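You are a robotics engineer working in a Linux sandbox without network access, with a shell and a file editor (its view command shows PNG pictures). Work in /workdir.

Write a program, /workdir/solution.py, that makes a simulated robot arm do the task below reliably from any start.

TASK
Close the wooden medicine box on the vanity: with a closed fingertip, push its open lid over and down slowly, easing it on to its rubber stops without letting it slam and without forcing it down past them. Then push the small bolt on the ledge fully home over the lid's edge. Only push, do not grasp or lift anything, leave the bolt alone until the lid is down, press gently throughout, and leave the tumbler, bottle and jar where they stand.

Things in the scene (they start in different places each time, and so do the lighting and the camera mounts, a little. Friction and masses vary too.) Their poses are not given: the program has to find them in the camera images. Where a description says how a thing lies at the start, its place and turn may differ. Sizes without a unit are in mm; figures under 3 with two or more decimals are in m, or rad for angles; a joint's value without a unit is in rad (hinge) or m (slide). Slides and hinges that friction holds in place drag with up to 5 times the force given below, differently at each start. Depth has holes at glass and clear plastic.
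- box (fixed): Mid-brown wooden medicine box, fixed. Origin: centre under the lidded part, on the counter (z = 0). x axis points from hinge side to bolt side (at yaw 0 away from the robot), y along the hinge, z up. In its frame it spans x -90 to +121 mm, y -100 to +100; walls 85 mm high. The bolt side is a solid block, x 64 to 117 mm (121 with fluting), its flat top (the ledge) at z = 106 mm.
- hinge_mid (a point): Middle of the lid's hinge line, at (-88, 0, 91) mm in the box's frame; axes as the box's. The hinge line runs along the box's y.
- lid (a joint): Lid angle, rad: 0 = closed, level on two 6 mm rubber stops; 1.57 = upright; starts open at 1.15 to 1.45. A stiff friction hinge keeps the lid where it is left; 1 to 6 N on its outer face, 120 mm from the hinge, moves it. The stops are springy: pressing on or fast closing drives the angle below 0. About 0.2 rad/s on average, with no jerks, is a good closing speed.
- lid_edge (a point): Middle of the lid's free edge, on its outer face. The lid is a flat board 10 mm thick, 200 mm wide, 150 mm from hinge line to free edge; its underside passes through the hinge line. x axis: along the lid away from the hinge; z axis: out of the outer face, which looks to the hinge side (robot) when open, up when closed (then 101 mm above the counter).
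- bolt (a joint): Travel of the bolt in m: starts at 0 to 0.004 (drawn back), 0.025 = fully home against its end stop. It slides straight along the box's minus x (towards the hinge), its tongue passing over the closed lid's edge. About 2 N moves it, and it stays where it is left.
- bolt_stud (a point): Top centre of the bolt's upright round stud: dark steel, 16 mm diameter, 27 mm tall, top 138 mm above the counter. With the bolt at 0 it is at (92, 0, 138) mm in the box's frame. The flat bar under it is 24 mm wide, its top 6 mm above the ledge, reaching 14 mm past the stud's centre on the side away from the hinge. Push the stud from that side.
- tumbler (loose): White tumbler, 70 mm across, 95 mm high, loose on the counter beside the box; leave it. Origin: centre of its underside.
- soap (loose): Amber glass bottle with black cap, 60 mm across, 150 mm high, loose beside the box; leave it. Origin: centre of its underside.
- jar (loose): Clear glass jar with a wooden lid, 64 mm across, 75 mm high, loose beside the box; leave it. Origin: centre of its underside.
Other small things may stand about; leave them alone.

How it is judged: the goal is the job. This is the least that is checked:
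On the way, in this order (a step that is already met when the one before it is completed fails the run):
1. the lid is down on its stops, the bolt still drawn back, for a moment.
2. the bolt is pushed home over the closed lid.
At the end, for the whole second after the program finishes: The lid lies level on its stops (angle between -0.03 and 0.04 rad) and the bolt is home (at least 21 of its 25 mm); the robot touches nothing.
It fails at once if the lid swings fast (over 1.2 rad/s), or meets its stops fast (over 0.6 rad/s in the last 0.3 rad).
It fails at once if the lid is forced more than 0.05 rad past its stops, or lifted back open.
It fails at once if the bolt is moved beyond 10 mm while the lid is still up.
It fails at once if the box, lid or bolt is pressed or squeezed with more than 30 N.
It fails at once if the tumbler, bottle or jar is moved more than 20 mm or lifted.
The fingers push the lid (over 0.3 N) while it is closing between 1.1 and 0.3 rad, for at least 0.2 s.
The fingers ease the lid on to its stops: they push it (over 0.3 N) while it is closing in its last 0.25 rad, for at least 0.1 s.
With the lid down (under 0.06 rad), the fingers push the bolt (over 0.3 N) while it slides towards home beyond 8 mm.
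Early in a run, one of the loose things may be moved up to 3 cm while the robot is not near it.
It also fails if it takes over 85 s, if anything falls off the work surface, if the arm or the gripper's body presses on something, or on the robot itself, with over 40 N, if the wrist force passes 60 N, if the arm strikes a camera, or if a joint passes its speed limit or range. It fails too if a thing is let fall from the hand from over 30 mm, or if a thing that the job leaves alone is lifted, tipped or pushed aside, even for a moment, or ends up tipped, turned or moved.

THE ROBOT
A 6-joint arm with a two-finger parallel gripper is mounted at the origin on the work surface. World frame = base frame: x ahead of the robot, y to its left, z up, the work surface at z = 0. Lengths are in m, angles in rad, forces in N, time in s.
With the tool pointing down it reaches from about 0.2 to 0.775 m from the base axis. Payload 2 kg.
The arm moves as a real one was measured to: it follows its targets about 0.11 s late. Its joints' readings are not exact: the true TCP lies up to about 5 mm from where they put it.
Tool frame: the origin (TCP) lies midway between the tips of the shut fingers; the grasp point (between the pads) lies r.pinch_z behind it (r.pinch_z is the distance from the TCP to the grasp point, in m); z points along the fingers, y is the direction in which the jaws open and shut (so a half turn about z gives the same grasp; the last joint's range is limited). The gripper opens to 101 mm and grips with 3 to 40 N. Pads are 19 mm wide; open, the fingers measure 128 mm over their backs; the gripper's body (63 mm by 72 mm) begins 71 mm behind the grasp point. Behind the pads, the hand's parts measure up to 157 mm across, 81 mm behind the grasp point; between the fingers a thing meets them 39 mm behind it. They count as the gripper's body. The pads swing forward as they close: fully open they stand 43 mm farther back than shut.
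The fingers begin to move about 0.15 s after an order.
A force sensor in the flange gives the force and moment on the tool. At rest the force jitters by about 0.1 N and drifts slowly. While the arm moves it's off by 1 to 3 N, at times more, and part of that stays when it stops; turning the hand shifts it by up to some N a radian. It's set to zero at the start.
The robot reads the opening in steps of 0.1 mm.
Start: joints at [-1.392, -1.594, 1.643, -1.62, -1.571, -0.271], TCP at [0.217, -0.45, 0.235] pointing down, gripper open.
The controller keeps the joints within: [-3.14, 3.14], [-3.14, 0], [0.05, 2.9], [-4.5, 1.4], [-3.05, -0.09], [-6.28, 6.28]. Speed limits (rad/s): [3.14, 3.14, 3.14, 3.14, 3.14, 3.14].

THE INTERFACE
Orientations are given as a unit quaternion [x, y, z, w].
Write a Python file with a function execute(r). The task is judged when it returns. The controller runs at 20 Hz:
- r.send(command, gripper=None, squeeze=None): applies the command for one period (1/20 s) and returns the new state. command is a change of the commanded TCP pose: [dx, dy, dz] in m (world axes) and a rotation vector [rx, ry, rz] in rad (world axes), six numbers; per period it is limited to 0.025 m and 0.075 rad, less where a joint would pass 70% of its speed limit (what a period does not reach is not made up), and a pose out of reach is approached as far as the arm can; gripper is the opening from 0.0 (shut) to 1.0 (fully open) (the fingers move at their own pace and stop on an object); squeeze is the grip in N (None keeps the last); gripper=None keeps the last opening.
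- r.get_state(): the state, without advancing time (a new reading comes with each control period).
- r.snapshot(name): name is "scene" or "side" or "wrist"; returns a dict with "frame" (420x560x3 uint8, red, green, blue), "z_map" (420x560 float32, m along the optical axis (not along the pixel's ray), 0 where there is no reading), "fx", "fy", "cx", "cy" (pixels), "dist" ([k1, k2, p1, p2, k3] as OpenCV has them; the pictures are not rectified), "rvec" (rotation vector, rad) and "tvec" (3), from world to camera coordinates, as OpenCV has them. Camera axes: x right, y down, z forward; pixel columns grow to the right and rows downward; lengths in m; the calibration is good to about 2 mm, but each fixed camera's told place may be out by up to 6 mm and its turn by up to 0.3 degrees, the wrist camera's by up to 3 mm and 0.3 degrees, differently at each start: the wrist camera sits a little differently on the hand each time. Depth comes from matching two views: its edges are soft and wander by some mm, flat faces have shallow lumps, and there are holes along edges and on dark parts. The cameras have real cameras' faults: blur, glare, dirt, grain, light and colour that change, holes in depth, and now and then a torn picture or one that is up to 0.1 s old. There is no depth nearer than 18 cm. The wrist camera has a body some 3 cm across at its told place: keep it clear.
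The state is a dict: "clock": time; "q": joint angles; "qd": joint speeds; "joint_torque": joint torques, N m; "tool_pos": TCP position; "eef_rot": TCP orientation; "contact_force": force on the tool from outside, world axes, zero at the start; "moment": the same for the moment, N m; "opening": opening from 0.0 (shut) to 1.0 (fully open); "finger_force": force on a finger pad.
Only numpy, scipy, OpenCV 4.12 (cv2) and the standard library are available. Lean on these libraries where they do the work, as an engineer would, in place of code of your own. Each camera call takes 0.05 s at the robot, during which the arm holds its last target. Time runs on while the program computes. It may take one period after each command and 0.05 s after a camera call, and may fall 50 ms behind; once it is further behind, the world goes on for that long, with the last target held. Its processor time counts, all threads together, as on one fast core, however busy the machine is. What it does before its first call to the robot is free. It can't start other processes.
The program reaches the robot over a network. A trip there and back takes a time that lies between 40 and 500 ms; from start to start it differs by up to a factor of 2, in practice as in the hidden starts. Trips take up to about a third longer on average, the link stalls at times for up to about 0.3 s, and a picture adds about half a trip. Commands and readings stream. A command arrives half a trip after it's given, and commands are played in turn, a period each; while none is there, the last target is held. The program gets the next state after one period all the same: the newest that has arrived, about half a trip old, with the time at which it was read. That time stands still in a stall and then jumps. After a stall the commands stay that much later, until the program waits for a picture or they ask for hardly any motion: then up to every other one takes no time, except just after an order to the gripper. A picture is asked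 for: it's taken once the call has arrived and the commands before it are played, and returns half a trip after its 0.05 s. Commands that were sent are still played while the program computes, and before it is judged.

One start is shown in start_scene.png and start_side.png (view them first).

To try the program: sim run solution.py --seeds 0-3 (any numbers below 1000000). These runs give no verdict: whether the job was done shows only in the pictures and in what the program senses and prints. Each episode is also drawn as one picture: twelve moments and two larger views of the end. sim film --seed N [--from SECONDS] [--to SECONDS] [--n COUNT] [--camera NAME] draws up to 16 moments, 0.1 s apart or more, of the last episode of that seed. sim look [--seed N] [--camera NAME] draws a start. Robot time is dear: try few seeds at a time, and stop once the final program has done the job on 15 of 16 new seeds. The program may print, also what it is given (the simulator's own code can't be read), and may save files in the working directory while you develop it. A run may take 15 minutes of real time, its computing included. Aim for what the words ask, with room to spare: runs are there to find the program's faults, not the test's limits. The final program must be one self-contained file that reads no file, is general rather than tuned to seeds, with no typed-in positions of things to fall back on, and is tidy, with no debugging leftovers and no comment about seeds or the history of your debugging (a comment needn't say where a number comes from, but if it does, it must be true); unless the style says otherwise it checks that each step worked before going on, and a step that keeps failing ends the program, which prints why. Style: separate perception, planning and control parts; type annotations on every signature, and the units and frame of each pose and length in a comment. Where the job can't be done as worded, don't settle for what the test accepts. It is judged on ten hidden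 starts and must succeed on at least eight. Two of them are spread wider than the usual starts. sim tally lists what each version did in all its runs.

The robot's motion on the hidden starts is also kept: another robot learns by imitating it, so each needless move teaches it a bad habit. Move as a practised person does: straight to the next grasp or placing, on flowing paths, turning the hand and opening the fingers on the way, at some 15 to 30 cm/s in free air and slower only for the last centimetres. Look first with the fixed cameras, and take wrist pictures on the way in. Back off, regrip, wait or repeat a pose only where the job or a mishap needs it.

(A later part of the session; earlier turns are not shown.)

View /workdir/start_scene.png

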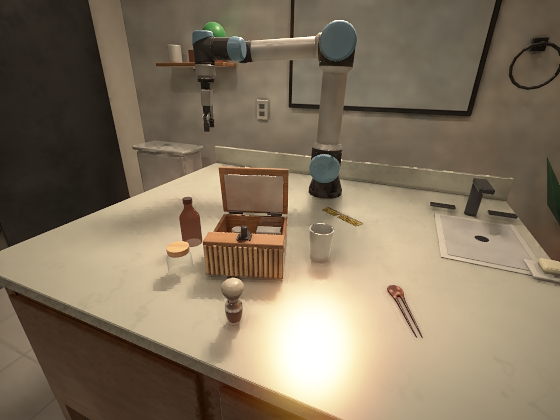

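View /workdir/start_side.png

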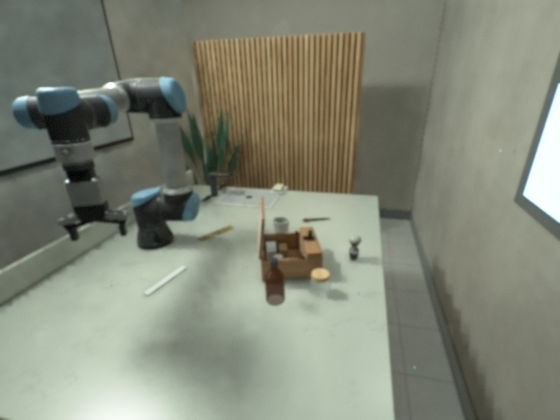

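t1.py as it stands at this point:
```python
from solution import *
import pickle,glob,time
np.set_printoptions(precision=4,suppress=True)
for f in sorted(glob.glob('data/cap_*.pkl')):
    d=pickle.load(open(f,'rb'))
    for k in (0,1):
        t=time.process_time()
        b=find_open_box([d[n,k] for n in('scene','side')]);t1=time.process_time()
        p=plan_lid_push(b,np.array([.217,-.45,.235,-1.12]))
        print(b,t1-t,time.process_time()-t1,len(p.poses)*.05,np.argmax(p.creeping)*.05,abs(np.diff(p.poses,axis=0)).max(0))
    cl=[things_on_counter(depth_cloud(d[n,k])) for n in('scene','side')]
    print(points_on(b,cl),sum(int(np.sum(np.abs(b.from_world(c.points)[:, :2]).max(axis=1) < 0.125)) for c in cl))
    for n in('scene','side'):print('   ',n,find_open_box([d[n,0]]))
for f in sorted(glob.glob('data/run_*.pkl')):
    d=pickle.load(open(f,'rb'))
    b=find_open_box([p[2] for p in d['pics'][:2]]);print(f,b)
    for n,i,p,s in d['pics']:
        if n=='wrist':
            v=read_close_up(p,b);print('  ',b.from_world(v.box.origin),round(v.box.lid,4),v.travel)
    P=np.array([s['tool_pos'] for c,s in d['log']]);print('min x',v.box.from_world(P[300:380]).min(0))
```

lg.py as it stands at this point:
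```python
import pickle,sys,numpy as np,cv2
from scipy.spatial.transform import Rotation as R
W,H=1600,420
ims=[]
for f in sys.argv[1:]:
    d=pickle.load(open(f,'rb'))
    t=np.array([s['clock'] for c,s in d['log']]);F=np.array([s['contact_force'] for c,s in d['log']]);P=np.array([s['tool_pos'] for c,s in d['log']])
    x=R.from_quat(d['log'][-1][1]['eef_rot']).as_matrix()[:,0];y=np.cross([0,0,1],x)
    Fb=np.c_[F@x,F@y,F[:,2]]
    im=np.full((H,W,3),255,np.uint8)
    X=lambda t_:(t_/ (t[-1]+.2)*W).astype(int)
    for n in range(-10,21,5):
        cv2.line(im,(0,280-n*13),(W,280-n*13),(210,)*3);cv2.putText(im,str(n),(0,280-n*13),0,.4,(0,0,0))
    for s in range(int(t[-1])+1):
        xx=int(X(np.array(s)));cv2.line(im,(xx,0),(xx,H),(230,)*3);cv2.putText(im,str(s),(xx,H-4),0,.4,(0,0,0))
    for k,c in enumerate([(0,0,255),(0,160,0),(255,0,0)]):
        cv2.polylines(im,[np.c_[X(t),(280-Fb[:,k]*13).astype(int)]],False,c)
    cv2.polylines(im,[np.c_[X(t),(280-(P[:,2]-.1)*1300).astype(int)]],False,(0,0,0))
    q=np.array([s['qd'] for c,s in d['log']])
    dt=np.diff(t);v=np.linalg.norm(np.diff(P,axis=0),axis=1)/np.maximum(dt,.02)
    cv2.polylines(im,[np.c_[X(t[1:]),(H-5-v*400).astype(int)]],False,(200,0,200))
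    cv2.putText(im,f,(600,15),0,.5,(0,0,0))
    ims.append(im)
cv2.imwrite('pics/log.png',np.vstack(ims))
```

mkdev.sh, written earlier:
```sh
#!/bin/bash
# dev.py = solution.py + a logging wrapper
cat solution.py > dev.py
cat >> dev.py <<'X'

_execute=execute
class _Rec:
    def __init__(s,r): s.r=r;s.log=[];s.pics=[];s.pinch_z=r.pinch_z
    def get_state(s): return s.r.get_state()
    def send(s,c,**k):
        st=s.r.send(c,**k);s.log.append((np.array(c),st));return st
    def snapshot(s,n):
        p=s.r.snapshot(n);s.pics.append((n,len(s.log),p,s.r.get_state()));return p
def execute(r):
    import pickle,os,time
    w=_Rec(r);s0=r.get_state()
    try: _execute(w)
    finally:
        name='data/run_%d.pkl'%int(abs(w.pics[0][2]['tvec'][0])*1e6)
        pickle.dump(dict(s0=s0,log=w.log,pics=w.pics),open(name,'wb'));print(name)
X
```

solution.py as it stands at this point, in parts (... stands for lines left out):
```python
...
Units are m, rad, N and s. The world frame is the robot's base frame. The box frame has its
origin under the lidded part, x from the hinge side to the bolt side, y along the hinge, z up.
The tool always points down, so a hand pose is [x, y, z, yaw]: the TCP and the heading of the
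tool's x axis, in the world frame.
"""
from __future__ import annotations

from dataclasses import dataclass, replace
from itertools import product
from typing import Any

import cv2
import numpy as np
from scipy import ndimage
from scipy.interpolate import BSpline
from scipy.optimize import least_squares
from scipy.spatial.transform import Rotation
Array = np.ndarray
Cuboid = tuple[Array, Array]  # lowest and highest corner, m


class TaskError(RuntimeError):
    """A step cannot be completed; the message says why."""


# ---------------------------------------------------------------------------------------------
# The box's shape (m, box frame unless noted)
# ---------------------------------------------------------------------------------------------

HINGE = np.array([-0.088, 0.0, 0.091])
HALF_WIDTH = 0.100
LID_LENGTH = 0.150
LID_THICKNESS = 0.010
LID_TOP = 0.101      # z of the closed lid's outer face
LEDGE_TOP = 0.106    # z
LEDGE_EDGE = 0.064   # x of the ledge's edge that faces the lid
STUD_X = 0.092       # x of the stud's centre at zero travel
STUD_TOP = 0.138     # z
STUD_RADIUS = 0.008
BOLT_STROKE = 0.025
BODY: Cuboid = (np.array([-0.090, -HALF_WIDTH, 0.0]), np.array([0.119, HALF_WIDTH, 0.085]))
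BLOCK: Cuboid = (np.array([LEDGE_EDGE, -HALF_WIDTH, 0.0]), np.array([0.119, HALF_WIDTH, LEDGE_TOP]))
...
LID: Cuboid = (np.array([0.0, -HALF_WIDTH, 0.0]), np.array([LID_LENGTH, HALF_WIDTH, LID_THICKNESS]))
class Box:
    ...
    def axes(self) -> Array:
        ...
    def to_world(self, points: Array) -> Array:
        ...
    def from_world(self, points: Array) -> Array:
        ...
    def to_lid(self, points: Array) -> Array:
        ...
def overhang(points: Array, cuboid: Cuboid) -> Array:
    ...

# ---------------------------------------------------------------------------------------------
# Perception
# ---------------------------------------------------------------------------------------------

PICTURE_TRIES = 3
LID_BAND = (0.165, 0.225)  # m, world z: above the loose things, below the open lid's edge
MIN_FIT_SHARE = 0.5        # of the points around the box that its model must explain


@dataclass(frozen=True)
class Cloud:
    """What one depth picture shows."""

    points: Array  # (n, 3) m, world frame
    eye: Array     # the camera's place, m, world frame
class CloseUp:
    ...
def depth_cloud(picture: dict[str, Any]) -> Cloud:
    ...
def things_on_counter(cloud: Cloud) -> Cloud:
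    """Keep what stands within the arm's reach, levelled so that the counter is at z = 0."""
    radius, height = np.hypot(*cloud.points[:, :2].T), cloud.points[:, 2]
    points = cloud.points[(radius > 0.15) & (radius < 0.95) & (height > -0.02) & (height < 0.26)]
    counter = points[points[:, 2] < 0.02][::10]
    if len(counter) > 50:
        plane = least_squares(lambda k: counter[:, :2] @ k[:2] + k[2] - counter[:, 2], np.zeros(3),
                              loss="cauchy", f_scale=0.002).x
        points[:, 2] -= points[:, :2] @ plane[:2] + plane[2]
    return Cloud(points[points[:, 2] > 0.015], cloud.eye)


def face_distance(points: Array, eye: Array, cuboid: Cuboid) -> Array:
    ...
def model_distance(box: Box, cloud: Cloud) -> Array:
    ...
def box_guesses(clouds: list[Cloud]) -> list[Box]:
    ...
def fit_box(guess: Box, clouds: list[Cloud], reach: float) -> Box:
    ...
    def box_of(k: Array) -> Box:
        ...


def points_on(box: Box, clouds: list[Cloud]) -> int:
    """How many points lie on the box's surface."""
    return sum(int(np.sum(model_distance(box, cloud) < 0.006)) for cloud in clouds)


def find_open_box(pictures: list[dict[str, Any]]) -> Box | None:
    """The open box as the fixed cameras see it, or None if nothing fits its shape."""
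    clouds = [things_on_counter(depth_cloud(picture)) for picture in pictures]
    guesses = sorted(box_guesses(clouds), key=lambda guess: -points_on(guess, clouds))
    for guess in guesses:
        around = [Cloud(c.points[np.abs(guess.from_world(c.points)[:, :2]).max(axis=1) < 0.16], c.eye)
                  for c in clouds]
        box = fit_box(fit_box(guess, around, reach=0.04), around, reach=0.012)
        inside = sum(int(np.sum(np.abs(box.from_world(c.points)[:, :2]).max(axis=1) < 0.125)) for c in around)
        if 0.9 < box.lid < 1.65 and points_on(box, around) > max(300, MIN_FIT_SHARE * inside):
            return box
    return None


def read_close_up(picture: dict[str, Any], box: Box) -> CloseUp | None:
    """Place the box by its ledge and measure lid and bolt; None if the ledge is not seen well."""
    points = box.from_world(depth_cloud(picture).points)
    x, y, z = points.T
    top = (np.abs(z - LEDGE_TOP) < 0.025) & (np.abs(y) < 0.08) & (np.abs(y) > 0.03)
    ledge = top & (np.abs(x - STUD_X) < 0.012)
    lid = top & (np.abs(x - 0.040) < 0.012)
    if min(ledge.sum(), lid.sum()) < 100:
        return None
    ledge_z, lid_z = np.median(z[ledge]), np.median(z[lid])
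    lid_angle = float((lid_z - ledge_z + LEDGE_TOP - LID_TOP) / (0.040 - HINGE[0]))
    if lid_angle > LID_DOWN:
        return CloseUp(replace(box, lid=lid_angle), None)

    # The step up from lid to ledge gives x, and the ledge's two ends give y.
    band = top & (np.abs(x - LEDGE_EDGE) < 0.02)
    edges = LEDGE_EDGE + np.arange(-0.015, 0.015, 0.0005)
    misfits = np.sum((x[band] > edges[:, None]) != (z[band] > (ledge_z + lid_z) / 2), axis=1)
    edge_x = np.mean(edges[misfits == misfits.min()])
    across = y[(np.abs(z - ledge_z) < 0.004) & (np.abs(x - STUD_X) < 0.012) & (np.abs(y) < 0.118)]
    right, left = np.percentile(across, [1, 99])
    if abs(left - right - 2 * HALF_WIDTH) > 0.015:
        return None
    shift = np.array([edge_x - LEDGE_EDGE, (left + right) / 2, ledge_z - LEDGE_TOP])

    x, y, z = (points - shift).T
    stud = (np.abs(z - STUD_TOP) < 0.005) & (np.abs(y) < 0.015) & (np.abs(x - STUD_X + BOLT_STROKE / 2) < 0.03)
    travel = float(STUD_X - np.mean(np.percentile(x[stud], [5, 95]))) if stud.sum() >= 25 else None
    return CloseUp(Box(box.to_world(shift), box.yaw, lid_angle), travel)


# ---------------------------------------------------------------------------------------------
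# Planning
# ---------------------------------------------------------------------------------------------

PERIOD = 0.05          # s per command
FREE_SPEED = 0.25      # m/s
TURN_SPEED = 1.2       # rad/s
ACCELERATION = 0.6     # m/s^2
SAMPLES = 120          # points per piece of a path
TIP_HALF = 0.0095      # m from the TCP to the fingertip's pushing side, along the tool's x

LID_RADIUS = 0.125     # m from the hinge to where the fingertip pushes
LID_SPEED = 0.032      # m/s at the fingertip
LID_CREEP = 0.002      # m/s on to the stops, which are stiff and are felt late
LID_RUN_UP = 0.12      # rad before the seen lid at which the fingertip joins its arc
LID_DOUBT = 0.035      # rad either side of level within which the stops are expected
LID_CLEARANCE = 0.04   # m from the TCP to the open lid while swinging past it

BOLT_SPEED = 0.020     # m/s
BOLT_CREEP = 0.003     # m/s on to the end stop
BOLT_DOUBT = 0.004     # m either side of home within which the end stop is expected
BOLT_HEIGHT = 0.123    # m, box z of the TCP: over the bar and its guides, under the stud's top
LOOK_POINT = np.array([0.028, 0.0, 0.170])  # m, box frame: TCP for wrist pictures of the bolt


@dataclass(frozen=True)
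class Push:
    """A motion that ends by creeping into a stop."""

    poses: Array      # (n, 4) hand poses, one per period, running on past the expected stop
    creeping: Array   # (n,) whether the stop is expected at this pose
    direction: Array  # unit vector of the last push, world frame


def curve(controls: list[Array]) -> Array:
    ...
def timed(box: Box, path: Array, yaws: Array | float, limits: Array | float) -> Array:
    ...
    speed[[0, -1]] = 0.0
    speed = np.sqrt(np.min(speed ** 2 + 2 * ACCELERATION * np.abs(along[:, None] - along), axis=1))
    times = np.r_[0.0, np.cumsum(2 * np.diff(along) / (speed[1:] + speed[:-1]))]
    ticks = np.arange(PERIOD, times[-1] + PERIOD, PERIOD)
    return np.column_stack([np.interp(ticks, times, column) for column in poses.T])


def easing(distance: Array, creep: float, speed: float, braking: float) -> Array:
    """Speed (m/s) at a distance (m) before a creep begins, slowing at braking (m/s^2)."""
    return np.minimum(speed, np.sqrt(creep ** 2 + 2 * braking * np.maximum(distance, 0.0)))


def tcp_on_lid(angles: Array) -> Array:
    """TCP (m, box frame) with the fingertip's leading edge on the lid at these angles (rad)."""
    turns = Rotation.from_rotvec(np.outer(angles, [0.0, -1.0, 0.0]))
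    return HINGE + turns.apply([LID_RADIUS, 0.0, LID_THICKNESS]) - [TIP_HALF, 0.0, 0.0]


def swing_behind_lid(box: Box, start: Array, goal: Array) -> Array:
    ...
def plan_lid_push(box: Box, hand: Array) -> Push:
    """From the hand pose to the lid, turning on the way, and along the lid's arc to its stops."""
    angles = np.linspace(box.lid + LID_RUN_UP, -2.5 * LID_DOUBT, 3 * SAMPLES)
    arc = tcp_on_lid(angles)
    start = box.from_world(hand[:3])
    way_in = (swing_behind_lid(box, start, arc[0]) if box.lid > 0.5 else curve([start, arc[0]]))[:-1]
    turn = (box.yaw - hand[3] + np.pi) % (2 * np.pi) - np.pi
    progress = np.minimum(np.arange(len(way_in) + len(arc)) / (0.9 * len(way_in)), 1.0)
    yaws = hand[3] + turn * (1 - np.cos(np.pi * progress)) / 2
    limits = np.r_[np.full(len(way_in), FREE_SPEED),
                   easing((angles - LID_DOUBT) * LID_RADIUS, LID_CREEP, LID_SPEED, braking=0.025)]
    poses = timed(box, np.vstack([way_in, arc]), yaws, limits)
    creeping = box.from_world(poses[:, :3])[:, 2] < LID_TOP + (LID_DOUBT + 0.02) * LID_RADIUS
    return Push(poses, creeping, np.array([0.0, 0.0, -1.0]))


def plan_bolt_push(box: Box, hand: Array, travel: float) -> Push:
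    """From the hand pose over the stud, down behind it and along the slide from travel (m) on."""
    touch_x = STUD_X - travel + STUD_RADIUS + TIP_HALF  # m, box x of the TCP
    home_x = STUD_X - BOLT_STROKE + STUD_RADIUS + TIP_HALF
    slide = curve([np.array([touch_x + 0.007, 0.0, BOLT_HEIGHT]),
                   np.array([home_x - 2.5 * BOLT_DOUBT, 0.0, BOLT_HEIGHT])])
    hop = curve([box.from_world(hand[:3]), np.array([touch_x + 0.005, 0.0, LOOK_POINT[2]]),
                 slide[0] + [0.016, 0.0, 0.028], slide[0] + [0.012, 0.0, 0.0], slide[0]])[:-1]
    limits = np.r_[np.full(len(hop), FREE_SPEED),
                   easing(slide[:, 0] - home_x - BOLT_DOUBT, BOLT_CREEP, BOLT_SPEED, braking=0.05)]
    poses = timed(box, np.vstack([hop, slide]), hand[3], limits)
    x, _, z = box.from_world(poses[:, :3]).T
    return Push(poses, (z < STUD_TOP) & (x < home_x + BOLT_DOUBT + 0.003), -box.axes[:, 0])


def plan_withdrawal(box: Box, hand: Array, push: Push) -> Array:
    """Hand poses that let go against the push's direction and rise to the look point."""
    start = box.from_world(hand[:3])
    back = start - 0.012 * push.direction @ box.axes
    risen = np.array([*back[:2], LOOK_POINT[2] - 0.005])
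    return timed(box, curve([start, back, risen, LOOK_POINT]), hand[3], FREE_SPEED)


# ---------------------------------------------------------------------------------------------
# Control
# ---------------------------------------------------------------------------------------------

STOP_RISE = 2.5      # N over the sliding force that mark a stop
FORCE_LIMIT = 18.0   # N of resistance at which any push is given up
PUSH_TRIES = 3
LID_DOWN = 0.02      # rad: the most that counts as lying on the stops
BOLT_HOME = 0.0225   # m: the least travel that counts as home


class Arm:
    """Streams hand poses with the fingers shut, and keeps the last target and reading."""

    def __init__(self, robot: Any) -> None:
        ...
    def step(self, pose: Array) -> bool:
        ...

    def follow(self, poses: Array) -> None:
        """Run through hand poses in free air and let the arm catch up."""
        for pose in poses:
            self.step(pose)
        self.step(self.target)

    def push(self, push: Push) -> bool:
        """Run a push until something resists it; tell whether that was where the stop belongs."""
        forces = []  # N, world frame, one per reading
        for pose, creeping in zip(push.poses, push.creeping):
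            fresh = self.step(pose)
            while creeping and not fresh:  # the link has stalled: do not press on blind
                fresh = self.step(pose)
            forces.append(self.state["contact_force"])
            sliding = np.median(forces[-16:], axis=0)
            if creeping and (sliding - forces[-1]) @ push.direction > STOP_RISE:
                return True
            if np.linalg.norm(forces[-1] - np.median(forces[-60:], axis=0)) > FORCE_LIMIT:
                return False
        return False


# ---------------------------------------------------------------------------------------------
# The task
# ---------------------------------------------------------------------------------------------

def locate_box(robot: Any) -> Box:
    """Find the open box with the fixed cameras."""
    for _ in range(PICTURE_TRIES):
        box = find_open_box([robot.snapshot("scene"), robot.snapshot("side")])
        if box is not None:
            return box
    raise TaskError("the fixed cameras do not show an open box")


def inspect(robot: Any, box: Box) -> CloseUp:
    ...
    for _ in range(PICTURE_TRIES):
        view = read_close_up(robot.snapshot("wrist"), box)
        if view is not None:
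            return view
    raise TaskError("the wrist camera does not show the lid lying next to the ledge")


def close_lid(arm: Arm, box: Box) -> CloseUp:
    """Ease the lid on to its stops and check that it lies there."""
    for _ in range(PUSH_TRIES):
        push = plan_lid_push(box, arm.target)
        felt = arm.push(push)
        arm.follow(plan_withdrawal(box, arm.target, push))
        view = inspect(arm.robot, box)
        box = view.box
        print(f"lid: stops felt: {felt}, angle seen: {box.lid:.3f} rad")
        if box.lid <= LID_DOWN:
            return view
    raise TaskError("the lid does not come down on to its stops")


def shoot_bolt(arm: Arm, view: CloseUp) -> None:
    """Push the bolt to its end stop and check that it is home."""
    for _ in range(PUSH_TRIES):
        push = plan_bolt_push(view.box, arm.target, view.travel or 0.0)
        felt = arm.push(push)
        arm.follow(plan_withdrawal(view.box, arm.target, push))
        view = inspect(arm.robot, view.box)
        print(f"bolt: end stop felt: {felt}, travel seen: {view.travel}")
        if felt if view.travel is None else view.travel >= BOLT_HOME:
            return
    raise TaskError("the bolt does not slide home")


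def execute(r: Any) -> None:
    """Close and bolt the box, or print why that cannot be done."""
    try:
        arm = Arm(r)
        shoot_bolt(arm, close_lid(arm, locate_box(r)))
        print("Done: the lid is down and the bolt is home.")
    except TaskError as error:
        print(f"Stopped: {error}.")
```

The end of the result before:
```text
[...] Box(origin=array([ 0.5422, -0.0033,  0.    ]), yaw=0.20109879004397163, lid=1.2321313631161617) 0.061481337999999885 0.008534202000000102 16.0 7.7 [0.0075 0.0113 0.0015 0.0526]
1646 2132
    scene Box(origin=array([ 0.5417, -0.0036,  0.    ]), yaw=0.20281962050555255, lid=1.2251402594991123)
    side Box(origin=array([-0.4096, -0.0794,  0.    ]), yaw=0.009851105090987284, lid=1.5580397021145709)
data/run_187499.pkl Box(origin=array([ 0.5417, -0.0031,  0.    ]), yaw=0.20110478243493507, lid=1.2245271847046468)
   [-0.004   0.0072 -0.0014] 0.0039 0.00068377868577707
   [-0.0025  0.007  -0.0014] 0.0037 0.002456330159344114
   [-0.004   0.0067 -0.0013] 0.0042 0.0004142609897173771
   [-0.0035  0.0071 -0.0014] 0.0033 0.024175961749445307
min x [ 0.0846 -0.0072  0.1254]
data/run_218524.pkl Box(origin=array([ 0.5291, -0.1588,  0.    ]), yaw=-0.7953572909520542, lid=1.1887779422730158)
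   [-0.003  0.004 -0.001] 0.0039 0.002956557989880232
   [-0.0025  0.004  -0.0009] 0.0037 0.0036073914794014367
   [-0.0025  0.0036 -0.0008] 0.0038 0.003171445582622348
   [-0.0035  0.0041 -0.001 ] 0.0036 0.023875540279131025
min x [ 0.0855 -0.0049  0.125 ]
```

```bash
cd /workdir; python3 - <<'E'
s=open('solution.py').read()
old=s[s.index("def find_open_box"):s.index("def read_close_up")]
new='''def is_open_box(box: Box, clouds: list[Cloud]) -> bool:
    """Whether the fit explains most of what is seen there, an open lid and the ledge included."""
    x, y, z = box.from_world(np.vstack([cloud.points for cloud in clouds])).T
    inside = (np.abs(x) < 0.125) & (np.abs(y) < HALF_WIDTH + 0.005)
    on_ledge = inside & (np.abs(x - STUD_X) < 0.02) & (np.abs(z - LEDGE_TOP) < 0.006)
    return 0.9 < box.lid < 1.65 and on_ledge.sum() > 30 and points_on(box, clouds) > MIN_FIT_SHARE * inside.sum()


def find_open_box(pictures: list[dict[str, Any]]) -> Box | None:
    """The open box as the fixed cameras see it, or None if nothing fits its shape."""
    clouds = [things_on_counter(depth_cloud(picture)) for picture in pictures]
    for guess in sorted(box_guesses(clouds), key=lambda guess: -points_on(guess, clouds)):
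        around = [Cloud(c.points[np.abs(guess.from_world(c.points)[:, :2]).max(axis=1) < 0.16], c.eye)
                  for c in clouds]
        box = fit_box(fit_box(guess, around, reach=0.04), around, reach=0.012)
        if is_open_box(box, around):
            return box
    return None


'''
s=s.replace(old,new)
s=s.replace('''    points = cloud.points[(radius > 0.15) & (radius < 0.95) & (height > -0.02) & (height < 0.26)]''','''    ahead = (cloud.points[:, 0] > 0.0) & (radius > 0.15) & (radius < 0.95)
    points = cloud.points[ahead & (height > -0.02) & (height < 0.26)]''').replace("Keep what stands within the arm's reach,","Keep what stands ahead of the robot,")
s=s.replace("BOLT_HOME = 0.0225   # m: the least travel that counts as home","BOLT_HOME = 0.023    # m: the least travel seen that counts as home by itself\nBOLT_NEAR = 0.021    # m: the least travel seen that bears out an end stop felt")
s=s.replace("if felt if view.travel is None else view.travel >= BOLT_HOME:","if felt if view.travel is None else view.travel >= (BOLT_NEAR if felt else BOLT_HOME):")
open('solution.py','w').write(s)
E
python3 t1.py | grep -E "side|scene"; mkdir -p old; mv data/run_* old/; ./mkdev.sh; sim run dev.py --seeds 2-7
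cat > st.py <<'E'
from solution import *
import pickle,sys
np.set_printoptions(precision=1,suppress=True)
for f in sys.argv[1:]:
    d=pickle.load(open(f,'rb'))
    b=find_open_box([p[2] for p in d['pics'][:2]])
    W=[(i,read_close_up(p,b)) for n,i,p,s in d['pics'] if n=='wrist']
    t=np.array([s['clock'] for c,s in d['log']]);F=np.array([s['contact_force'] for c,s in d['log']])@b.axes;P=np.array([s['tool_pos'] for c,s in d['log']])
    i1,v=W[0];i2=W[1][0]
    k=np.argmax(F[:i1,2]);Q=v.box.from_world(P);k2=i1+np.argmin(np.where(Q[i1:i2,2]<.13,Q[i1:i2,0],9))
    print(f[9:15],'xy',(b.origin[:2]*1000),'yaw %.2f lid %.2f'%(b.yaw,b.lid),'shift',b.from_world(v.box.origin)*1000,'| lid z %.1f (wrist %.1f) Fz %.1f slide %.1f t %.1f'%(P[k,2]*1000,Q[k,2]*1000,F[k,2]-np.median(F[i1-8:i1,2]),np.median(F[k-20:k-5,2]),t[k]),'| bolt',Q[k2]*1000,'F %.1f slide %.1f'%(F[i1:i2,0].max()-np.median(F[i1:i1+15,0]),np.median(F[k2-20:k2-8,0])-np.median(F[i1:i1+15,0])),'trav',[None if w.travel is None else round(w.travel*1000,1) for _,w in W],'maxgap %.2f'%np.sort(np.diff(t))[-len(W)])
E
python3 st.py data/run_*; python3 lg.py $(ls data/run_*|head -4)
```

View /workdir/pics/log.png

```text
    scene Box(origin=array([ 0.4656, -0.1738,  0.    ]), yaw=0.17990910156855913, lid=1.4280916746738348)
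    side Box(origin=array([ 0.4679, -0.1697,  0.    ]), yaw=0.17727184960981932, lid=1.4495403372828604)
    scene Box(origin=array([ 0.4988, -0.1107,  0.    ]), yaw=-0.51794791150673, lid=1.2656791962504972)
    side Box(origin=array([ 0.5043, -0.1103,  0.    ]), yaw=-0.5148259187254708, lid=1.2694536252923305)
    scene Box(origin=array([ 0.5281, -0.1591,  0.    ]), yaw=-0.7958307832749594, lid=1.2048673931639209)
    side Box(origin=array([ 0.5315, -0.1568,  0.    ]), yaw=-0.7982921198975583, lid=1.1854771521033896)
    scene Box(origin=array([ 0.5417, -0.0036,  0.    ]), yaw=0.2027678426262599, lid=1.2255394011293081)
    side None
seed 2: ran (19.63 s)
  peaks (forces smoothed over 0.04 s; joint_speed as a share of its limit): {'wrist_N': 13.65, 'joint_speed': 0.22}
  printed:
    lid: stops felt: True, angle seen: 0.003 rad
    bolt: end stop felt: True, travel seen: 0.025050191065578764
    Done: the lid is down and the bolt is home.
    data/run_246368.pkl
seed 3: ran (20.33 s, 0.05 s of it while the program computed)
  peaks (forces smoothed over 0.04 s; joint_speed as a share of its limit): {'wrist_N': 13.01, 'joint_speed': 0.27}
  printed:
    lid: stops felt: True, angle seen: 0.003 rad
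    bolt: end stop felt: True, travel seen: 0.025205951049004555
    Done: the lid is down and the bolt is home.
    data/run_232297.pkl
seed 4: ran (20.67 s, 0.06 s of it while the program computed)
  peaks (forces smoothed over 0.04 s; joint_speed as a share of its limit): {'wrist_N': 10.4, 'joint_speed': 0.22}
  printed:
    lid: stops felt: True, angle seen: 0.004 rad
    bolt: end stop felt: True, travel seen: 0.02548662020293682
    Done: the lid is down and the bolt is home.
    data/run_191014.pkl
seed 5: ran (22.57 s, 0.06 s of it while the program computed)
  peaks (forces smoothed over 0.04 s; joint_speed as a share of its limit): {'wrist_N': 16.68, 'joint_speed': 0.25}
  printed:
    lid: stops felt: True, angle seen: 0.004 rad
    bolt: end stop felt: True, travel seen: 0.02581130147387435
    Done: the lid is down and the bolt is home.
    data/run_236215.pkl
seed 6: ran (21.02 s)
  peaks (forces smoothed over 0.04 s; joint_speed as a share of its limit): {'wrist_N': 15.39, 'joint_speed': 0.26}
  printed:
    lid: stops felt: True, angle seen: 0.004 rad
    bolt: end stop felt: True, travel seen: 0.025517117996977395
    Done: the lid is down and the bolt is home.
    data/run_200201.pkl
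seed 7: ran (21.23 s, 0.15 s of it while the program computed)
  peaks (forces smoothed over 0.04 s; joint_speed as a share of its limit): {'wrist_N': 9.45, 'joint_speed': 0.24}
  printed:
    lid: stops felt: True, angle seen: 0.004 rad
    bolt: end stop felt: True, travel seen: 0.024192007576906815
    Done: the lid is down and the bolt is home.
    data/run_233353.pkl
seed 2 drawn, picture: /workdir/pics/film_12_2.png
seed 3 drawn, picture: /workdir/pics/film_12_3.png
seed 4 drawn, picture: /workdir/pics/film_12_4.png
seed 5 drawn, picture: /workdir/pics/film_12_5.png
seed 6 drawn, picture: /workdir/pics/film_12_6.png
seed 7 drawn, picture: /workdir/pics/film_12_7.png
6 run
191014 xy [579.2  46. ] yaw 0.19 lid 1.25 shift [-0.5  2.5 -5.2] | lid z 98.0 (wrist 103.2) Fz 11.2 slide 3.7 t 13.3 | bolt [ 85.    0.1 123.3] F 11.4 slide 5.2 trav [2.5, 25.5] maxgap 0.05
200201 xy [624.8 -47.7] yaw 0.01 lid 1.39 shift [-5.5  0.7 -0.4] | lid z 97.9 (wrist 98.2) Fz 12.3 slide 7.1 t 13.4 | bolt [ 84.5   0.  123.3] F 13.2 slide 5.4 trav [2.4, 25.5] maxgap 0.18
232297 xy [ 465.7 -171.1] yaw 0.18 lid 1.43 shift [-1.5  0.7 -1. ] | lid z 98.2 (wrist 99.2) Fz 11.8 slide 4.8 t 12.6 | bolt [ 83.4   0.1 123.2] F 9.3 slide 3.9 trav [1.6, 25.2] maxgap 0.05
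233353 xy [568.8 199. ] yaw -0.21 lid 1.28 shift [ 0.   0.9 -1.4] | lid z 97.9 (wrist 99.3) Fz 10.8 slide 4.8 t 14.0 | bolt [ 84.8  -0.1 123.2] F 7.6 slide 3.0 trav [2.0, 24.2] maxgap 0.06
236215 xy [541.1 131.8] yaw -0.21 lid 1.39 shift [-2.   2.1 -3.9] | lid z 98.0 (wrist 101.9) Fz 14.0 slide 6.1 t 14.0 | bolt [ 81.5  -0.2 123.2] F 13.9 slide 7.2 trav [1.4, 25.1] maxgap 0.05
246368 xy [ 501.1 -111. ] yaw -0.51 lid 1.27 shift [-3.  -2.8 -1.4] | lid z 98.1 (wrist 99.4) Fz 14.5 slide 6.9 t 12.7 | bolt [ 85.6   0.  123.2] F 8.1 slide 2.5 trav [3.0, 25.1] maxgap 0.06
```

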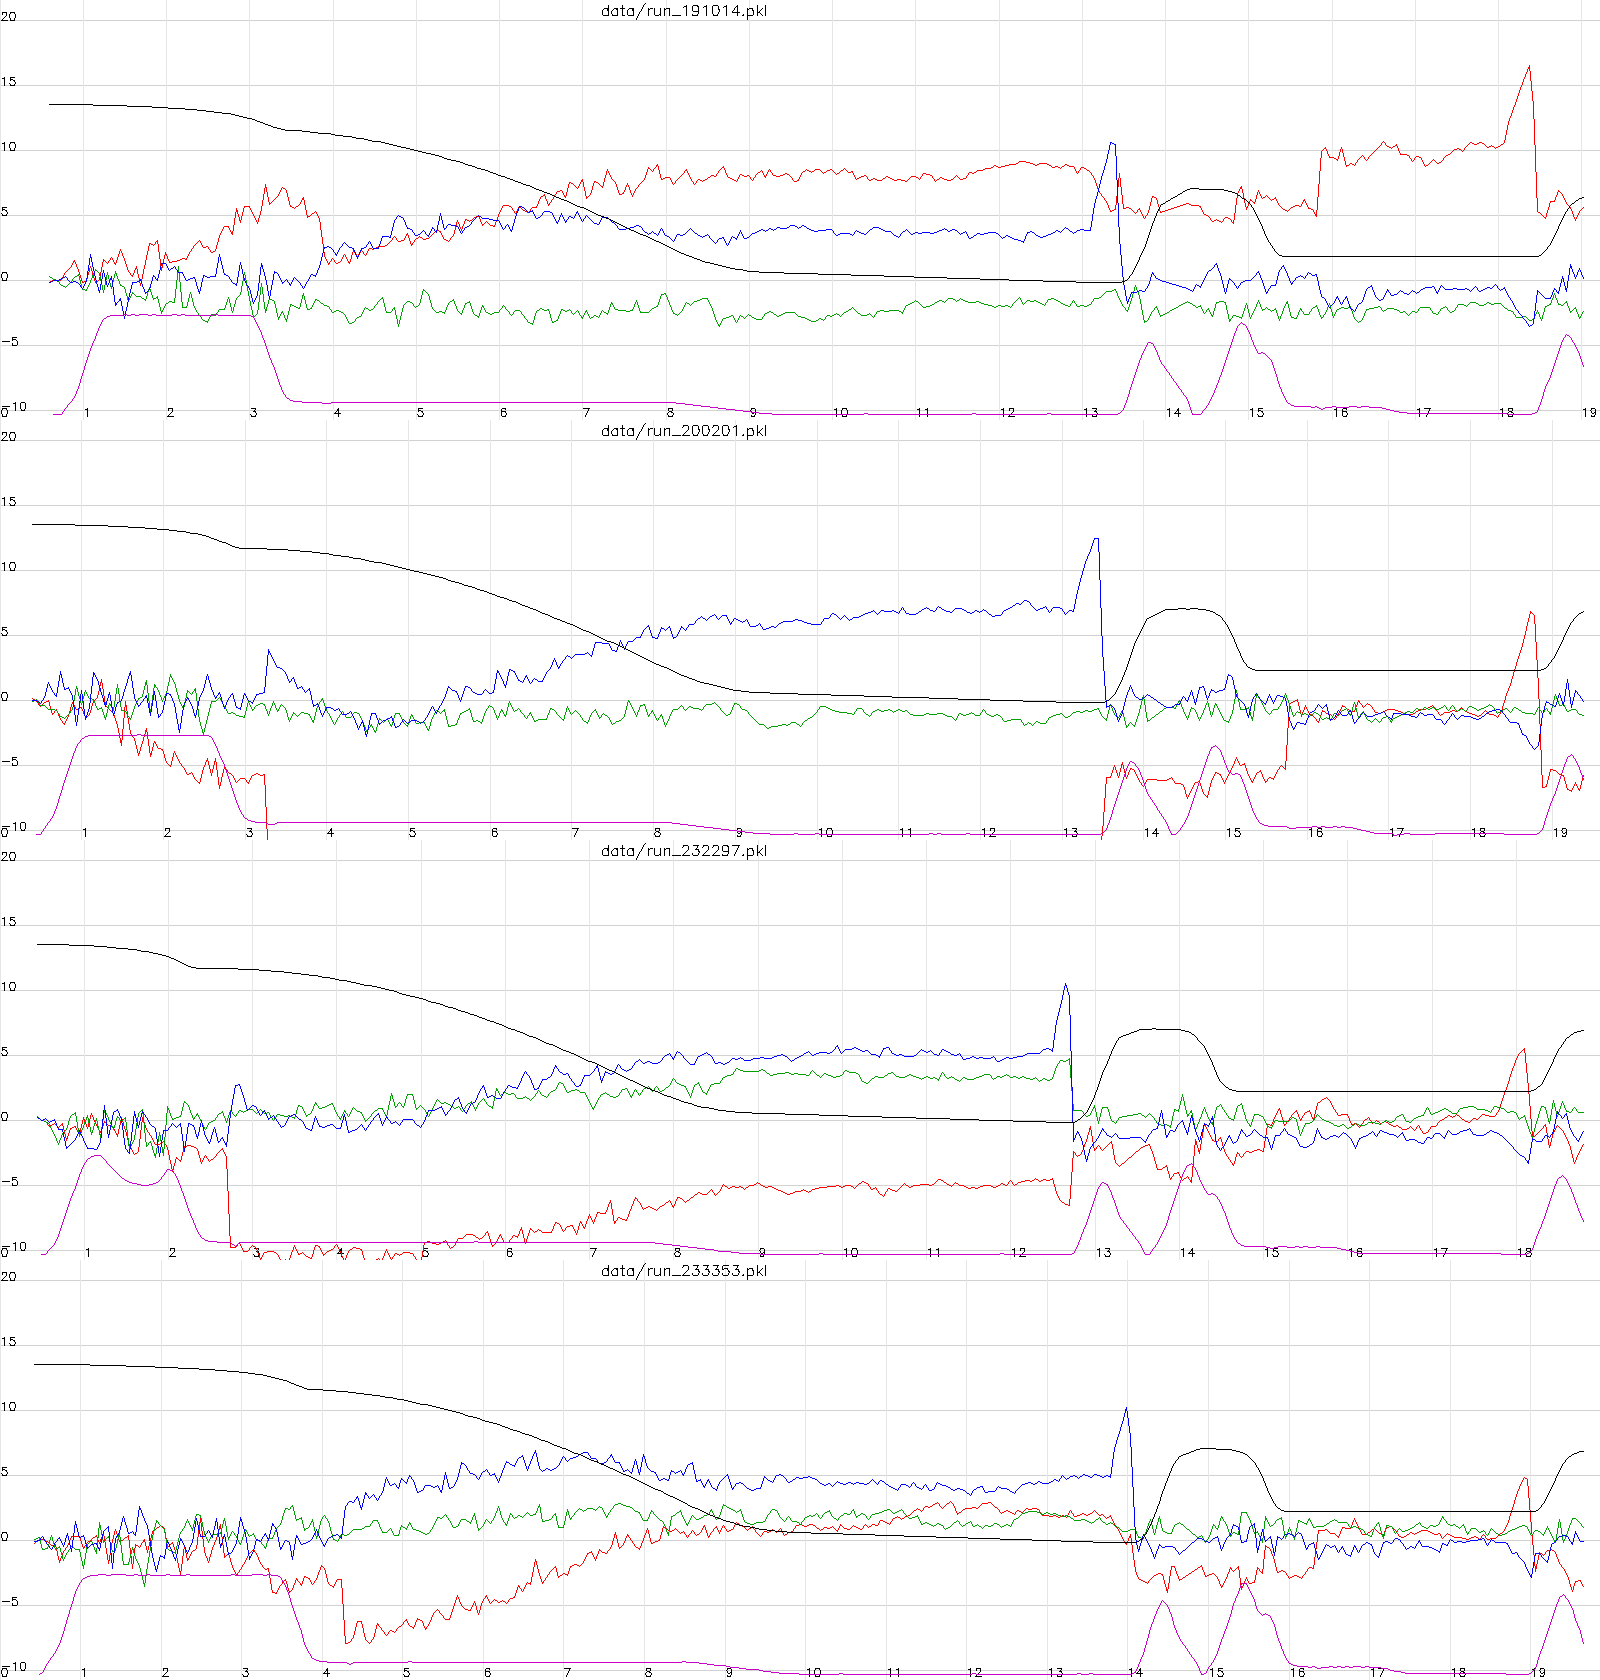

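```bash
cd /workdir; cat > mg.py <<'E'
from solution import *
import pickle,sys
for f in sys.argv[1:]:
    d=pickle.load(open(f,'rb'))
    b=find_open_box([p[2] for p in d['pics'][:2]])
    i1,i2=[i for n,i,p,s in d['pics'] if n=='wrist'][:2]
    t=np.array([s['clock'] for c,s in d['log']]);F=np.array([s['contact_force'] for c,s in d['log']])@b.axes;P=b.from_world(np.array([s['tool_pos'] for c,s in d['log']]))
    q=np.array([s['q'] for c,s in d['log']]);op=np.array([s['opening'] for c,s in d['log']])
    D=np.array([F[i]-np.median(F[max(0,i-15):i+1],0) for i in range(len(F))])
    k=np.argmax(F[:i1,2]);k2=i1+np.argmax(F[i1:i2,0]);I=np.arange(len(F))
    m=(I<k-10)&(P[:,2]<.115); m2=(I>i1)&(I<k2-12)&(P[:,2]<.13)&(P[:,0]<P[k2,0]+.009)
    print(f[9:15],'false rise lid %.2f bolt %.2f'%(D[m,2].max(),D[m2,0].max()),'max jump %.1f'%np.linalg.norm(D[:k-10],axis=1).max(),'q3 min %.2f max %.2f'%(q[:,2].min(),q[:,2].max()),'rmax %.3f'%np.hypot(*b.to_world(P)[:,:2].T).max(),'shut at %.2f (%.3f)'%(t[np.argmax(op<.02)],op[-1]))
E
python3 mg.py data/run_*; sim film --seed 3 --from 1 --to 8 --n 8 --camera side
```

```text
191014 false rise lid 0.67 bolt 1.13 max jump 5.1 q3 min 1.23 max 1.87 rmax 0.704 shut at 1.64 (-0.000)
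200201 false rise lid 0.89 bolt 0.93 max jump 8.1 q3 min 1.05 max 1.81 rmax 0.745 shut at 1.39 (-0.000)
232297 false rise lid 0.67 bolt 0.91 max jump 7.7 q3 min 1.55 max 1.89 rmax 0.606 shut at 1.44 (-0.000)
233353 false rise lid 0.70 bolt 0.19 max jump 5.6 q3 min 1.19 max 1.95 rmax 0.713 shut at 1.43 (-0.000)
236215 false rise lid 1.47 bolt 0.75 max jump 9.0 q3 min 1.35 max 1.97 rmax 0.671 shut at 1.62 (-0.000)
246368 false rise lid 1.30 bolt 0.81 max jump 8.3 q3 min 1.48 max 1.90 rmax 0.629 shut at 1.39 (-0.000)
picture: /workdir/pics/part_0_3.png
```

View /workdir/pics/part_0_3.png

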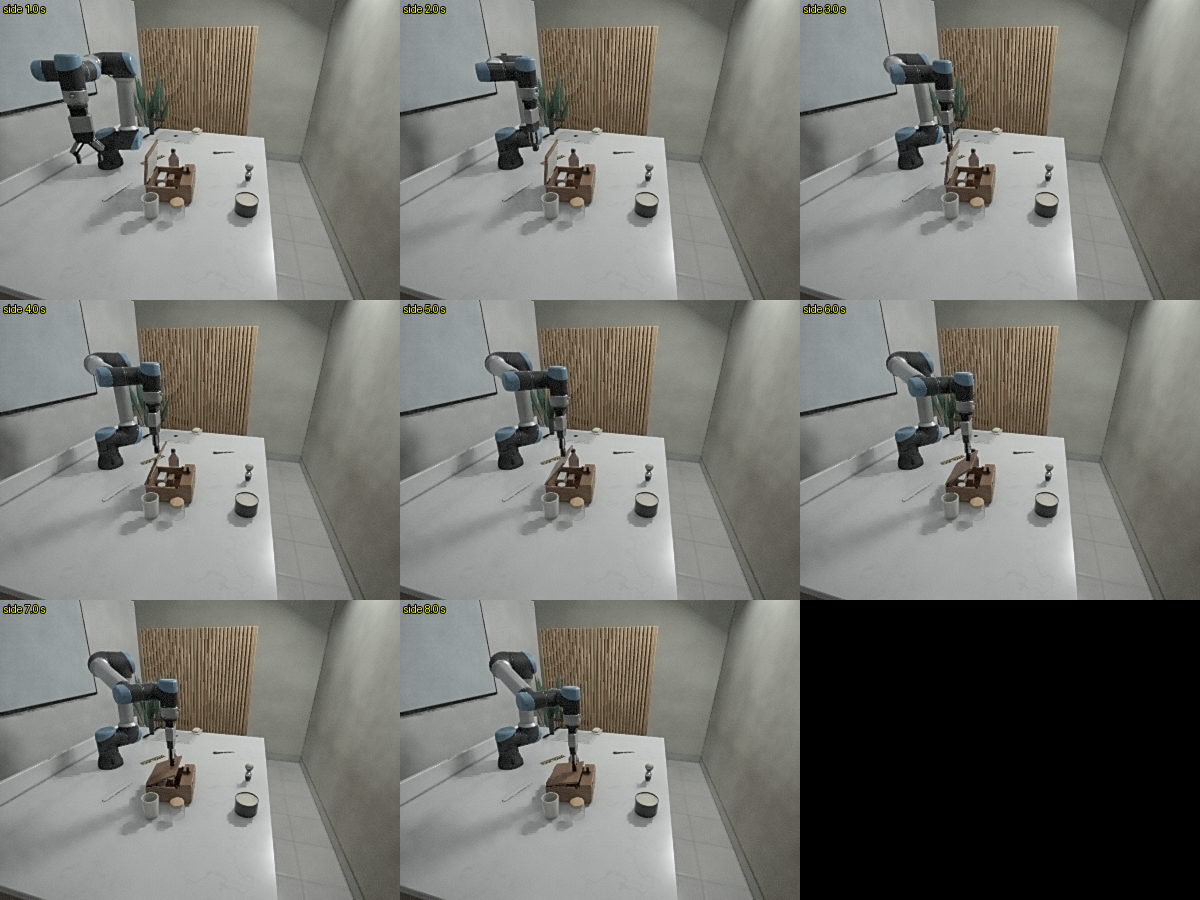

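```bash
cd /workdir; python3 - <<'E'
s=open('solution.py').read()
def rep(a,b):
    global s
    assert s.count(a)==1,a
    s=s.replace(a,b)
def between(a,b,new):
    global s
    s=s[:s.index(a)]+new+s[s.index(b):]

between("    # The step up from lid to ledge","# ---------------------------------------------------------------------------------------------\n# Planning",'''    # The step up from lid to ledge gives the box's x.
    band = top & (np.abs(x - LEDGE_EDGE) < 0.02)
    edges = LEDGE_EDGE + np.arange(-0.015, 0.015, 0.0005)
    misfits = np.sum((x[band] > edges[:, None]) != (z[band] > (ledge_z + lid_z) / 2), axis=1)
    shift = np.array([np.mean(edges[misfits == misfits.min()]) - LEDGE_EDGE, 0.0, ledge_z - LEDGE_TOP])

    # The stud gives its y, or failing that the ledge's two ends.
    x, y, z = (points - shift).T
    stud = (np.abs(z - STUD_TOP) < 0.005) & (np.abs(y) < 0.025) & (np.abs(x - STUD_X + BOLT_STROKE / 2) < 0.03)
    if stud.sum() >= 40:
        stud_x, shift[1] = np.percentile([x[stud], y[stud]], [5, 95], axis=1).mean(axis=0)
        travel = float(STUD_X - stud_x)
    else:
        ledge = (np.abs(z - LEDGE_TOP) < 0.004) & (np.abs(x - STUD_X) < 0.012) & (np.abs(y) < 0.118)
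        right, left = np.percentile(y[ledge], [1, 99])
        if abs(left - right - 2 * HALF_WIDTH) > 0.015:
            return None
        shift[1], travel = (left + right) / 2, None
    return CloseUp(Box(box.to_world(shift), box.yaw, lid_angle), travel)


''')
rep("MIN_FIT_SHARE = 0.5        # of the points around the box that its model must explain\n","MIN_FIT_SHARE = 0.5        # of the points around the box that its model must explain\nLID_DOWN = 0.02            # rad: the most that counts as lying on the stops\n")
rep("LID_DOWN = 0.02      # rad: the most that counts as lying on the stops\n","")
between("LID_RADIUS = 0.125","LOOK_POINT = ",'''LID_RADIUS = 0.125     # m from the hinge to where the fingertip pushes
LID_SPEED = 0.033      # m/s at the fingertip
LID_CREEP = 0.002      # m/s on to the stops, which are stiff and are felt late
LID_EASING = 0.7       # s: time constant of the slowing before the creep
LID_RUN_UP = 0.14      # rad before the seen lid at which the fingertip joins its arc
LID_CLEARANCE = 0.04   # m from the TCP to the open lid while swinging past it
TCP_READS_LOW = 0.003  # m, measured: the TCP's reading lies this far under the lid it rests on

BOLT_SPEED = 0.020     # m/s
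BOLT_CREEP = 0.003     # m/s on to the end stop
BOLT_EASING = 0.4      # s: time constant of the slowing before the creep
BOLT_HEIGHT = 0.123    # m, box z of the TCP: over the bar and its guides, under the stud's top

CREEP_FROM = 0.0025    # m before an expected stop at which the creep speed is reached
FEEL_FROM = 0.007      # m before an expected stop from which a rise in force is taken for it
OVERRUN = 0.008        # m past an expected stop at which a push ends unfelt
''')
rep("    creeping: Array   # (n,) whether the stop is expected at this pose","    feeling: Array    # (n,) whether the stop may come at this pose")
between("def easing(","def tcp_on_lid",'''def easing(to_stop: Array, speed: float, creep: float, time_constant: float) -> Array:
    """Speed limits (m/s) that fade from speed to creep with the distance (m) left to a stop."""
    return np.clip(creep + (to_stop - CREEP_FROM) / time_constant, creep, speed)


''')
rep('''    return HINGE + turns.apply([LID_RADIUS, 0.0, LID_THICKNESS]) - [TIP_HALF, 0.0, 0.0]''','''    return HINGE + turns.apply([LID_RADIUS, 0.0, LID_THICKNESS]) - [TIP_HALF, 0.0, TCP_READS_LOW]''')
rep("-2.5 * LID_DOUBT, 3 * SAMPLES","-OVERRUN / LID_RADIUS, 3 * SAMPLES")
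rep('''    limits = np.r_[np.full(len(way_in), FREE_SPEED),
                   easing((angles - LID_DOUBT) * LID_RADIUS, LID_CREEP, LID_SPEED, braking=0.025)]
''','''    limits = np.r_[np.full(len(way_in), FREE_SPEED), easing(angles * LID_RADIUS, LID_SPEED, LID_CREEP, LID_EASING)]
''')
rep('''    creeping = box.from_world(poses[:, :3])[:, 2] < LID_TOP + (LID_DOUBT + 0.02) * LID_RADIUS
    return Push(poses, creeping,''','''    feeling = box.from_world(poses[:, :3])[:, 2] < LID_TOP + FEEL_FROM
    return Push(poses, feeling,''')
rep('''    slide = curve([np.array([touch_x + 0.007, 0.0, BOLT_HEIGHT]),
                   np.array([home_x - 2.5 * BOLT_DOUBT, 0.0, BOLT_HEIGHT])])''','''    slide = np.linspace([touch_x + 0.008, 0.0, BOLT_HEIGHT], [home_x - OVERRUN, 0.0, BOLT_HEIGHT], SAMPLES)''')
rep('''    limits = np.r_[np.full(len(hop), FREE_SPEED),
                   easing(slide[:, 0] - home_x - BOLT_DOUBT, BOLT_CREEP, BOLT_SPEED, braking=0.05)]
''','''    limits = np.r_[np.full(len(hop), FREE_SPEED), easing(slide[:, 0] - home_x, BOLT_SPEED, BOLT_CREEP, BOLT_EASING)]
''')
rep("home_x + BOLT_DOUBT + 0.003","home_x + FEEL_FROM")
rep("back = start - 0.012 *","back = start - 0.015 *")
rep("LOOK_POINT[2] - 0.005])","LOOK_POINT[2]])")
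rep("curve([start, back, risen, LOOK_POINT])","curve([start, back, (back + 3 * risen) / 4, LOOK_POINT])") if False else None
rep("    risen = np.array([*back[:2], LOOK_POINT[2]])","    risen = np.array([*back[:2], LOOK_POINT[2] - 0.002])")
between("STOP_RISE = 2.5","class Arm",'''STOP_RISE = 2.5      # N over the steady force that mark a stop
FIRM_RISE = 11.0     # N: the same for a push that starts at the stop and so also meets friction there
BLOCKED_RISE = 16.0  # N over the steady force that mean something is in the way
STEADY_READINGS = 16
BACK_OFF_POSES = 12


''')
between("    def push(self","# ---------------------------------------------------------------------------------------------\n# The task",'''    def push(self, push: Push, stop_rise: float) -> bool:
        """Run a push until the resistance rises by stop_rise (N); tell whether it did."""
        steady = deque([self.state["contact_force"]], maxlen=STEADY_READINGS)  # N, world frame
        for index, (pose, feeling) in enumerate(zip(push.poses, push.feeling)):
            fresh = self.step(pose)
            while feeling and not fresh:  # the link has stalled: do not press on blind
                fresh = self.step(pose)
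            change = self.state["contact_force"] - np.median(steady, axis=0)
            rise = -change @ push.direction
            if feeling and rise > stop_rise:
                return True
            if np.linalg.norm(change) > BLOCKED_RISE:
                self.follow(push.poses[:index][::-1][:BACK_OFF_POSES])
                raise TaskError("the hand met more resistance than the job should give")
            if not feeling or rise < STOP_RISE:
                steady.append(self.state["contact_force"])
        return False


''')
rep("from dataclasses import","from collections import deque\nfrom dataclasses import")
rep("def locate_box(",'''STOP_RISES = (STOP_RISE, FIRM_RISE, FIRM_RISE)  # N, one for each try at a push
BOLT_HOME = 0.023  # m: the least travel seen that counts as home by itself
BOLT_NEAR = 0.021  # m: the least travel seen that bears out an end stop felt


def locate_box(''')
between("def close_lid(","def execute",'''def close_lid(arm: Arm, box: Box) -> CloseUp:
    """Ease the lid on to its stops and check that it lies there."""
    for stop_rise in STOP_RISES:
        push = plan_lid_push(box, arm.target)
        felt = arm.push(push, stop_rise)
        arm.follow(plan_withdrawal(box, arm.target, push))
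        view = inspect(arm.robot, box)
        print(f"Lid: stops {'felt' if felt else 'not felt'}, seen at {view.box.lid:.3f} rad.")
        if view.box.lid <= LID_DOWN:
            return view
        box = replace(box, lid=view.box.lid)
    raise TaskError("the lid does not come down on to its stops")


def push_bolt_home(arm: Arm, view: CloseUp) -> None:
    """Push the bolt to its end stop and check that it is home."""
    for stop_rise in STOP_RISES:
        push = plan_bolt_push(view.box, arm.target, view.travel or 0.0)
        felt = arm.push(push, stop_rise)
        arm.follow(plan_withdrawal(view.box, arm.target, push))
        view = inspect(arm.robot, view.box)
        if view.box.lid > LID_DOWN:
            raise TaskError("the lid no longer lies on its stops")
        if view.travel is None:
            seen, home = "not seen", felt
        else:
            seen, home = f"seen at {view.travel * 1000:.1f} mm", view.travel >= (BOLT_NEAR if felt else BOLT_HOME)
        print(f"Bolt: end stop {'felt' if felt else 'not felt'}, {seen}.")
        if home:
            return
    raise TaskError("the bolt does not slide home")


''')
rep("shoot_bolt(arm, close","push_bolt_home(arm, close")
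open('solution.py','w').write(s)
E
python3 st.py data/run_*
cat > t2.py <<'E'
from solution import *
import itertools,pickle,glob
import solution as S
hand=np.array([.217,-.45,.235,-1.12]);bad=0;mx=np.zeros(4);L=[];gap=[]
for x,y,dy,l in itertools.product([.4,.5,.68],[-.3,-.1,.3],[-1.1,-.6,0,.6,1.1],[1.15,1.45]):
    b=Box(np.array([x,y,0]),np.arctan2(y,x)+dy,l)
    try:p=plan_lid_push(b,hand)
    except TaskError as e: print(x,y,dy,l,e);continue
    assert np.isfinite(p.poses).all()
    mx=np.maximum(mx,abs(np.diff(np.vstack([hand,p.poses]),axis=0)).max(0));L.append(p.poses[:,2].max())
print(mx,np.percentile(L,[50,80,100]))
b=Box(np.array([.5,0,0]),0,1.3);p=plan_lid_push(b,hand);Q=b.from_world(p.poses[:,:3])
print('closing s',.05*(np.argmax(Q[:,2]<.098)-np.argmax((Q[:,0]>tcp_on_lid(np.array([1.3]))[0,0])&(abs(Q[:,1])<.001))))
h=np.r_[b.to_world(LOOK_POINT),0]
for tr in (0,.004,.02):
    p=plan_bolt_push(b,h,tr);Q=b.from_world(p.poses[:,:3]);hop=Q[Q[:,2]>.1235]
    cub=(np.array([STUD_X-tr-.008-TIP_HALF,-1,0]),np.array([STUD_X-tr+.008+TIP_HALF,1,STUD_TOP]))
    print('hop clearance',np.linalg.norm(overhang(hop,cub),axis=1).min())
w=plan_withdrawal(b,np.r_[b.to_world(np.array([.0845,0,.123])),0],p);Q=b.from_world(w[:,:3]);print((Q[:,[0,2]]*1000).round(0).tolist())
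# stud blanked out: ledge-end fallback
for f in glob.glob('data/run_*'):
    d=pickle.load(open(f,'rb'));b=find_open_box([p[2] for p in d['pics'][:2]]);p=dict(d['pics'][2][2]);v=read_close_up(p,b)
    z=p['z_map'].copy();z[60:190,205:295]=0;p['z_map']=z;v2=read_close_up(p,b);print((v.box.from_world(v2.box.origin)*1000).round(1),v2.travel)
E
python3 t2.py
```

```text
191014 xy [579.2  46. ] yaw 0.19 lid 1.25 shift [-0.5  2.5 -5.2] | lid z 98.0 (wrist 103.2) Fz 11.2 slide 3.7 t 13.3 | bolt [ 85.    0.  123.3] F 11.4 slide 5.2 trav [2.5, 25.5] maxgap 0.05
200201 xy [624.8 -47.7] yaw 0.01 lid 1.39 shift [-5.5  0.1 -0.4] | lid z 97.9 (wrist 98.2) Fz 12.3 slide 7.1 t 13.4 | bolt [ 84.5   0.7 123.3] F 13.2 slide 5.4 trav [2.4, 25.5] maxgap 0.18
232297 xy [ 465.7 -171.1] yaw 0.18 lid 1.43 shift [-1.5 -0.1 -1. ] | lid z 98.2 (wrist 99.2) Fz 11.8 slide 4.8 t 12.6 | bolt [ 83.4   0.8 123.2] F 9.3 slide 3.9 trav [1.6, 25.2] maxgap 0.05
233353 xy [568.8 199. ] yaw -0.21 lid 1.28 shift [-0.   0.4 -1.4] | lid z 97.9 (wrist 99.3) Fz 10.8 slide 4.8 t 14.0 | bolt [ 84.8   0.4 123.2] F 7.6 slide 3.0 trav [2.0, 24.2] maxgap 0.06
236215 xy [541.1 131.8] yaw -0.21 lid 1.39 shift [-2.   1.6 -3.9] | lid z 98.0 (wrist 101.9) Fz 14.0 slide 6.1 t 14.0 | bolt [ 81.5   0.4 123.2] F 13.9 slide 7.2 trav [1.4, 25.1] maxgap 0.05
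246368 xy [ 501.1 -111. ] yaw -0.51 lid 1.27 shift [-3.  -2.8 -1.4] | lid z 98.1 (wrist 99.4) Fz 14.5 slide 6.9 t 12.7 | bolt [ 85.6   0.  123.2] F 8.1 slide 2.5 trav [3.0, 25.1] maxgap 0.06
[0.01236426 0.01249523 0.00870696 0.06004689] [0.23496792 0.25766935 0.31208232]
closing s 7.45
hop clearance 0.012835602647758668
hop clearance 0.011650849821928252
hop clearance 0.013915800801862319
[[85.0, 123.0], [87.0, 124.0], [90.0, 126.0], [92.0, 131.0], [92.0, 138.0], [89.0, 145.0], [83.0, 153.0], [74.0, 159.0], [64.0, 164.0], [54.0, 167.0], [46.0, 168.0], [40.0, 169.0], [35.0, 170.0], [31.0, 170.0], [29.0, 170.0], [28.0, 170.0]]
[ 0.  0. -0.] None
[0. 0. 0.] None
[ 0.   0.7 -0. ] None
[0.  0.5 0. ] None
[-0.   0.4 -0. ] None
[0.  0.7 0. ] None
```

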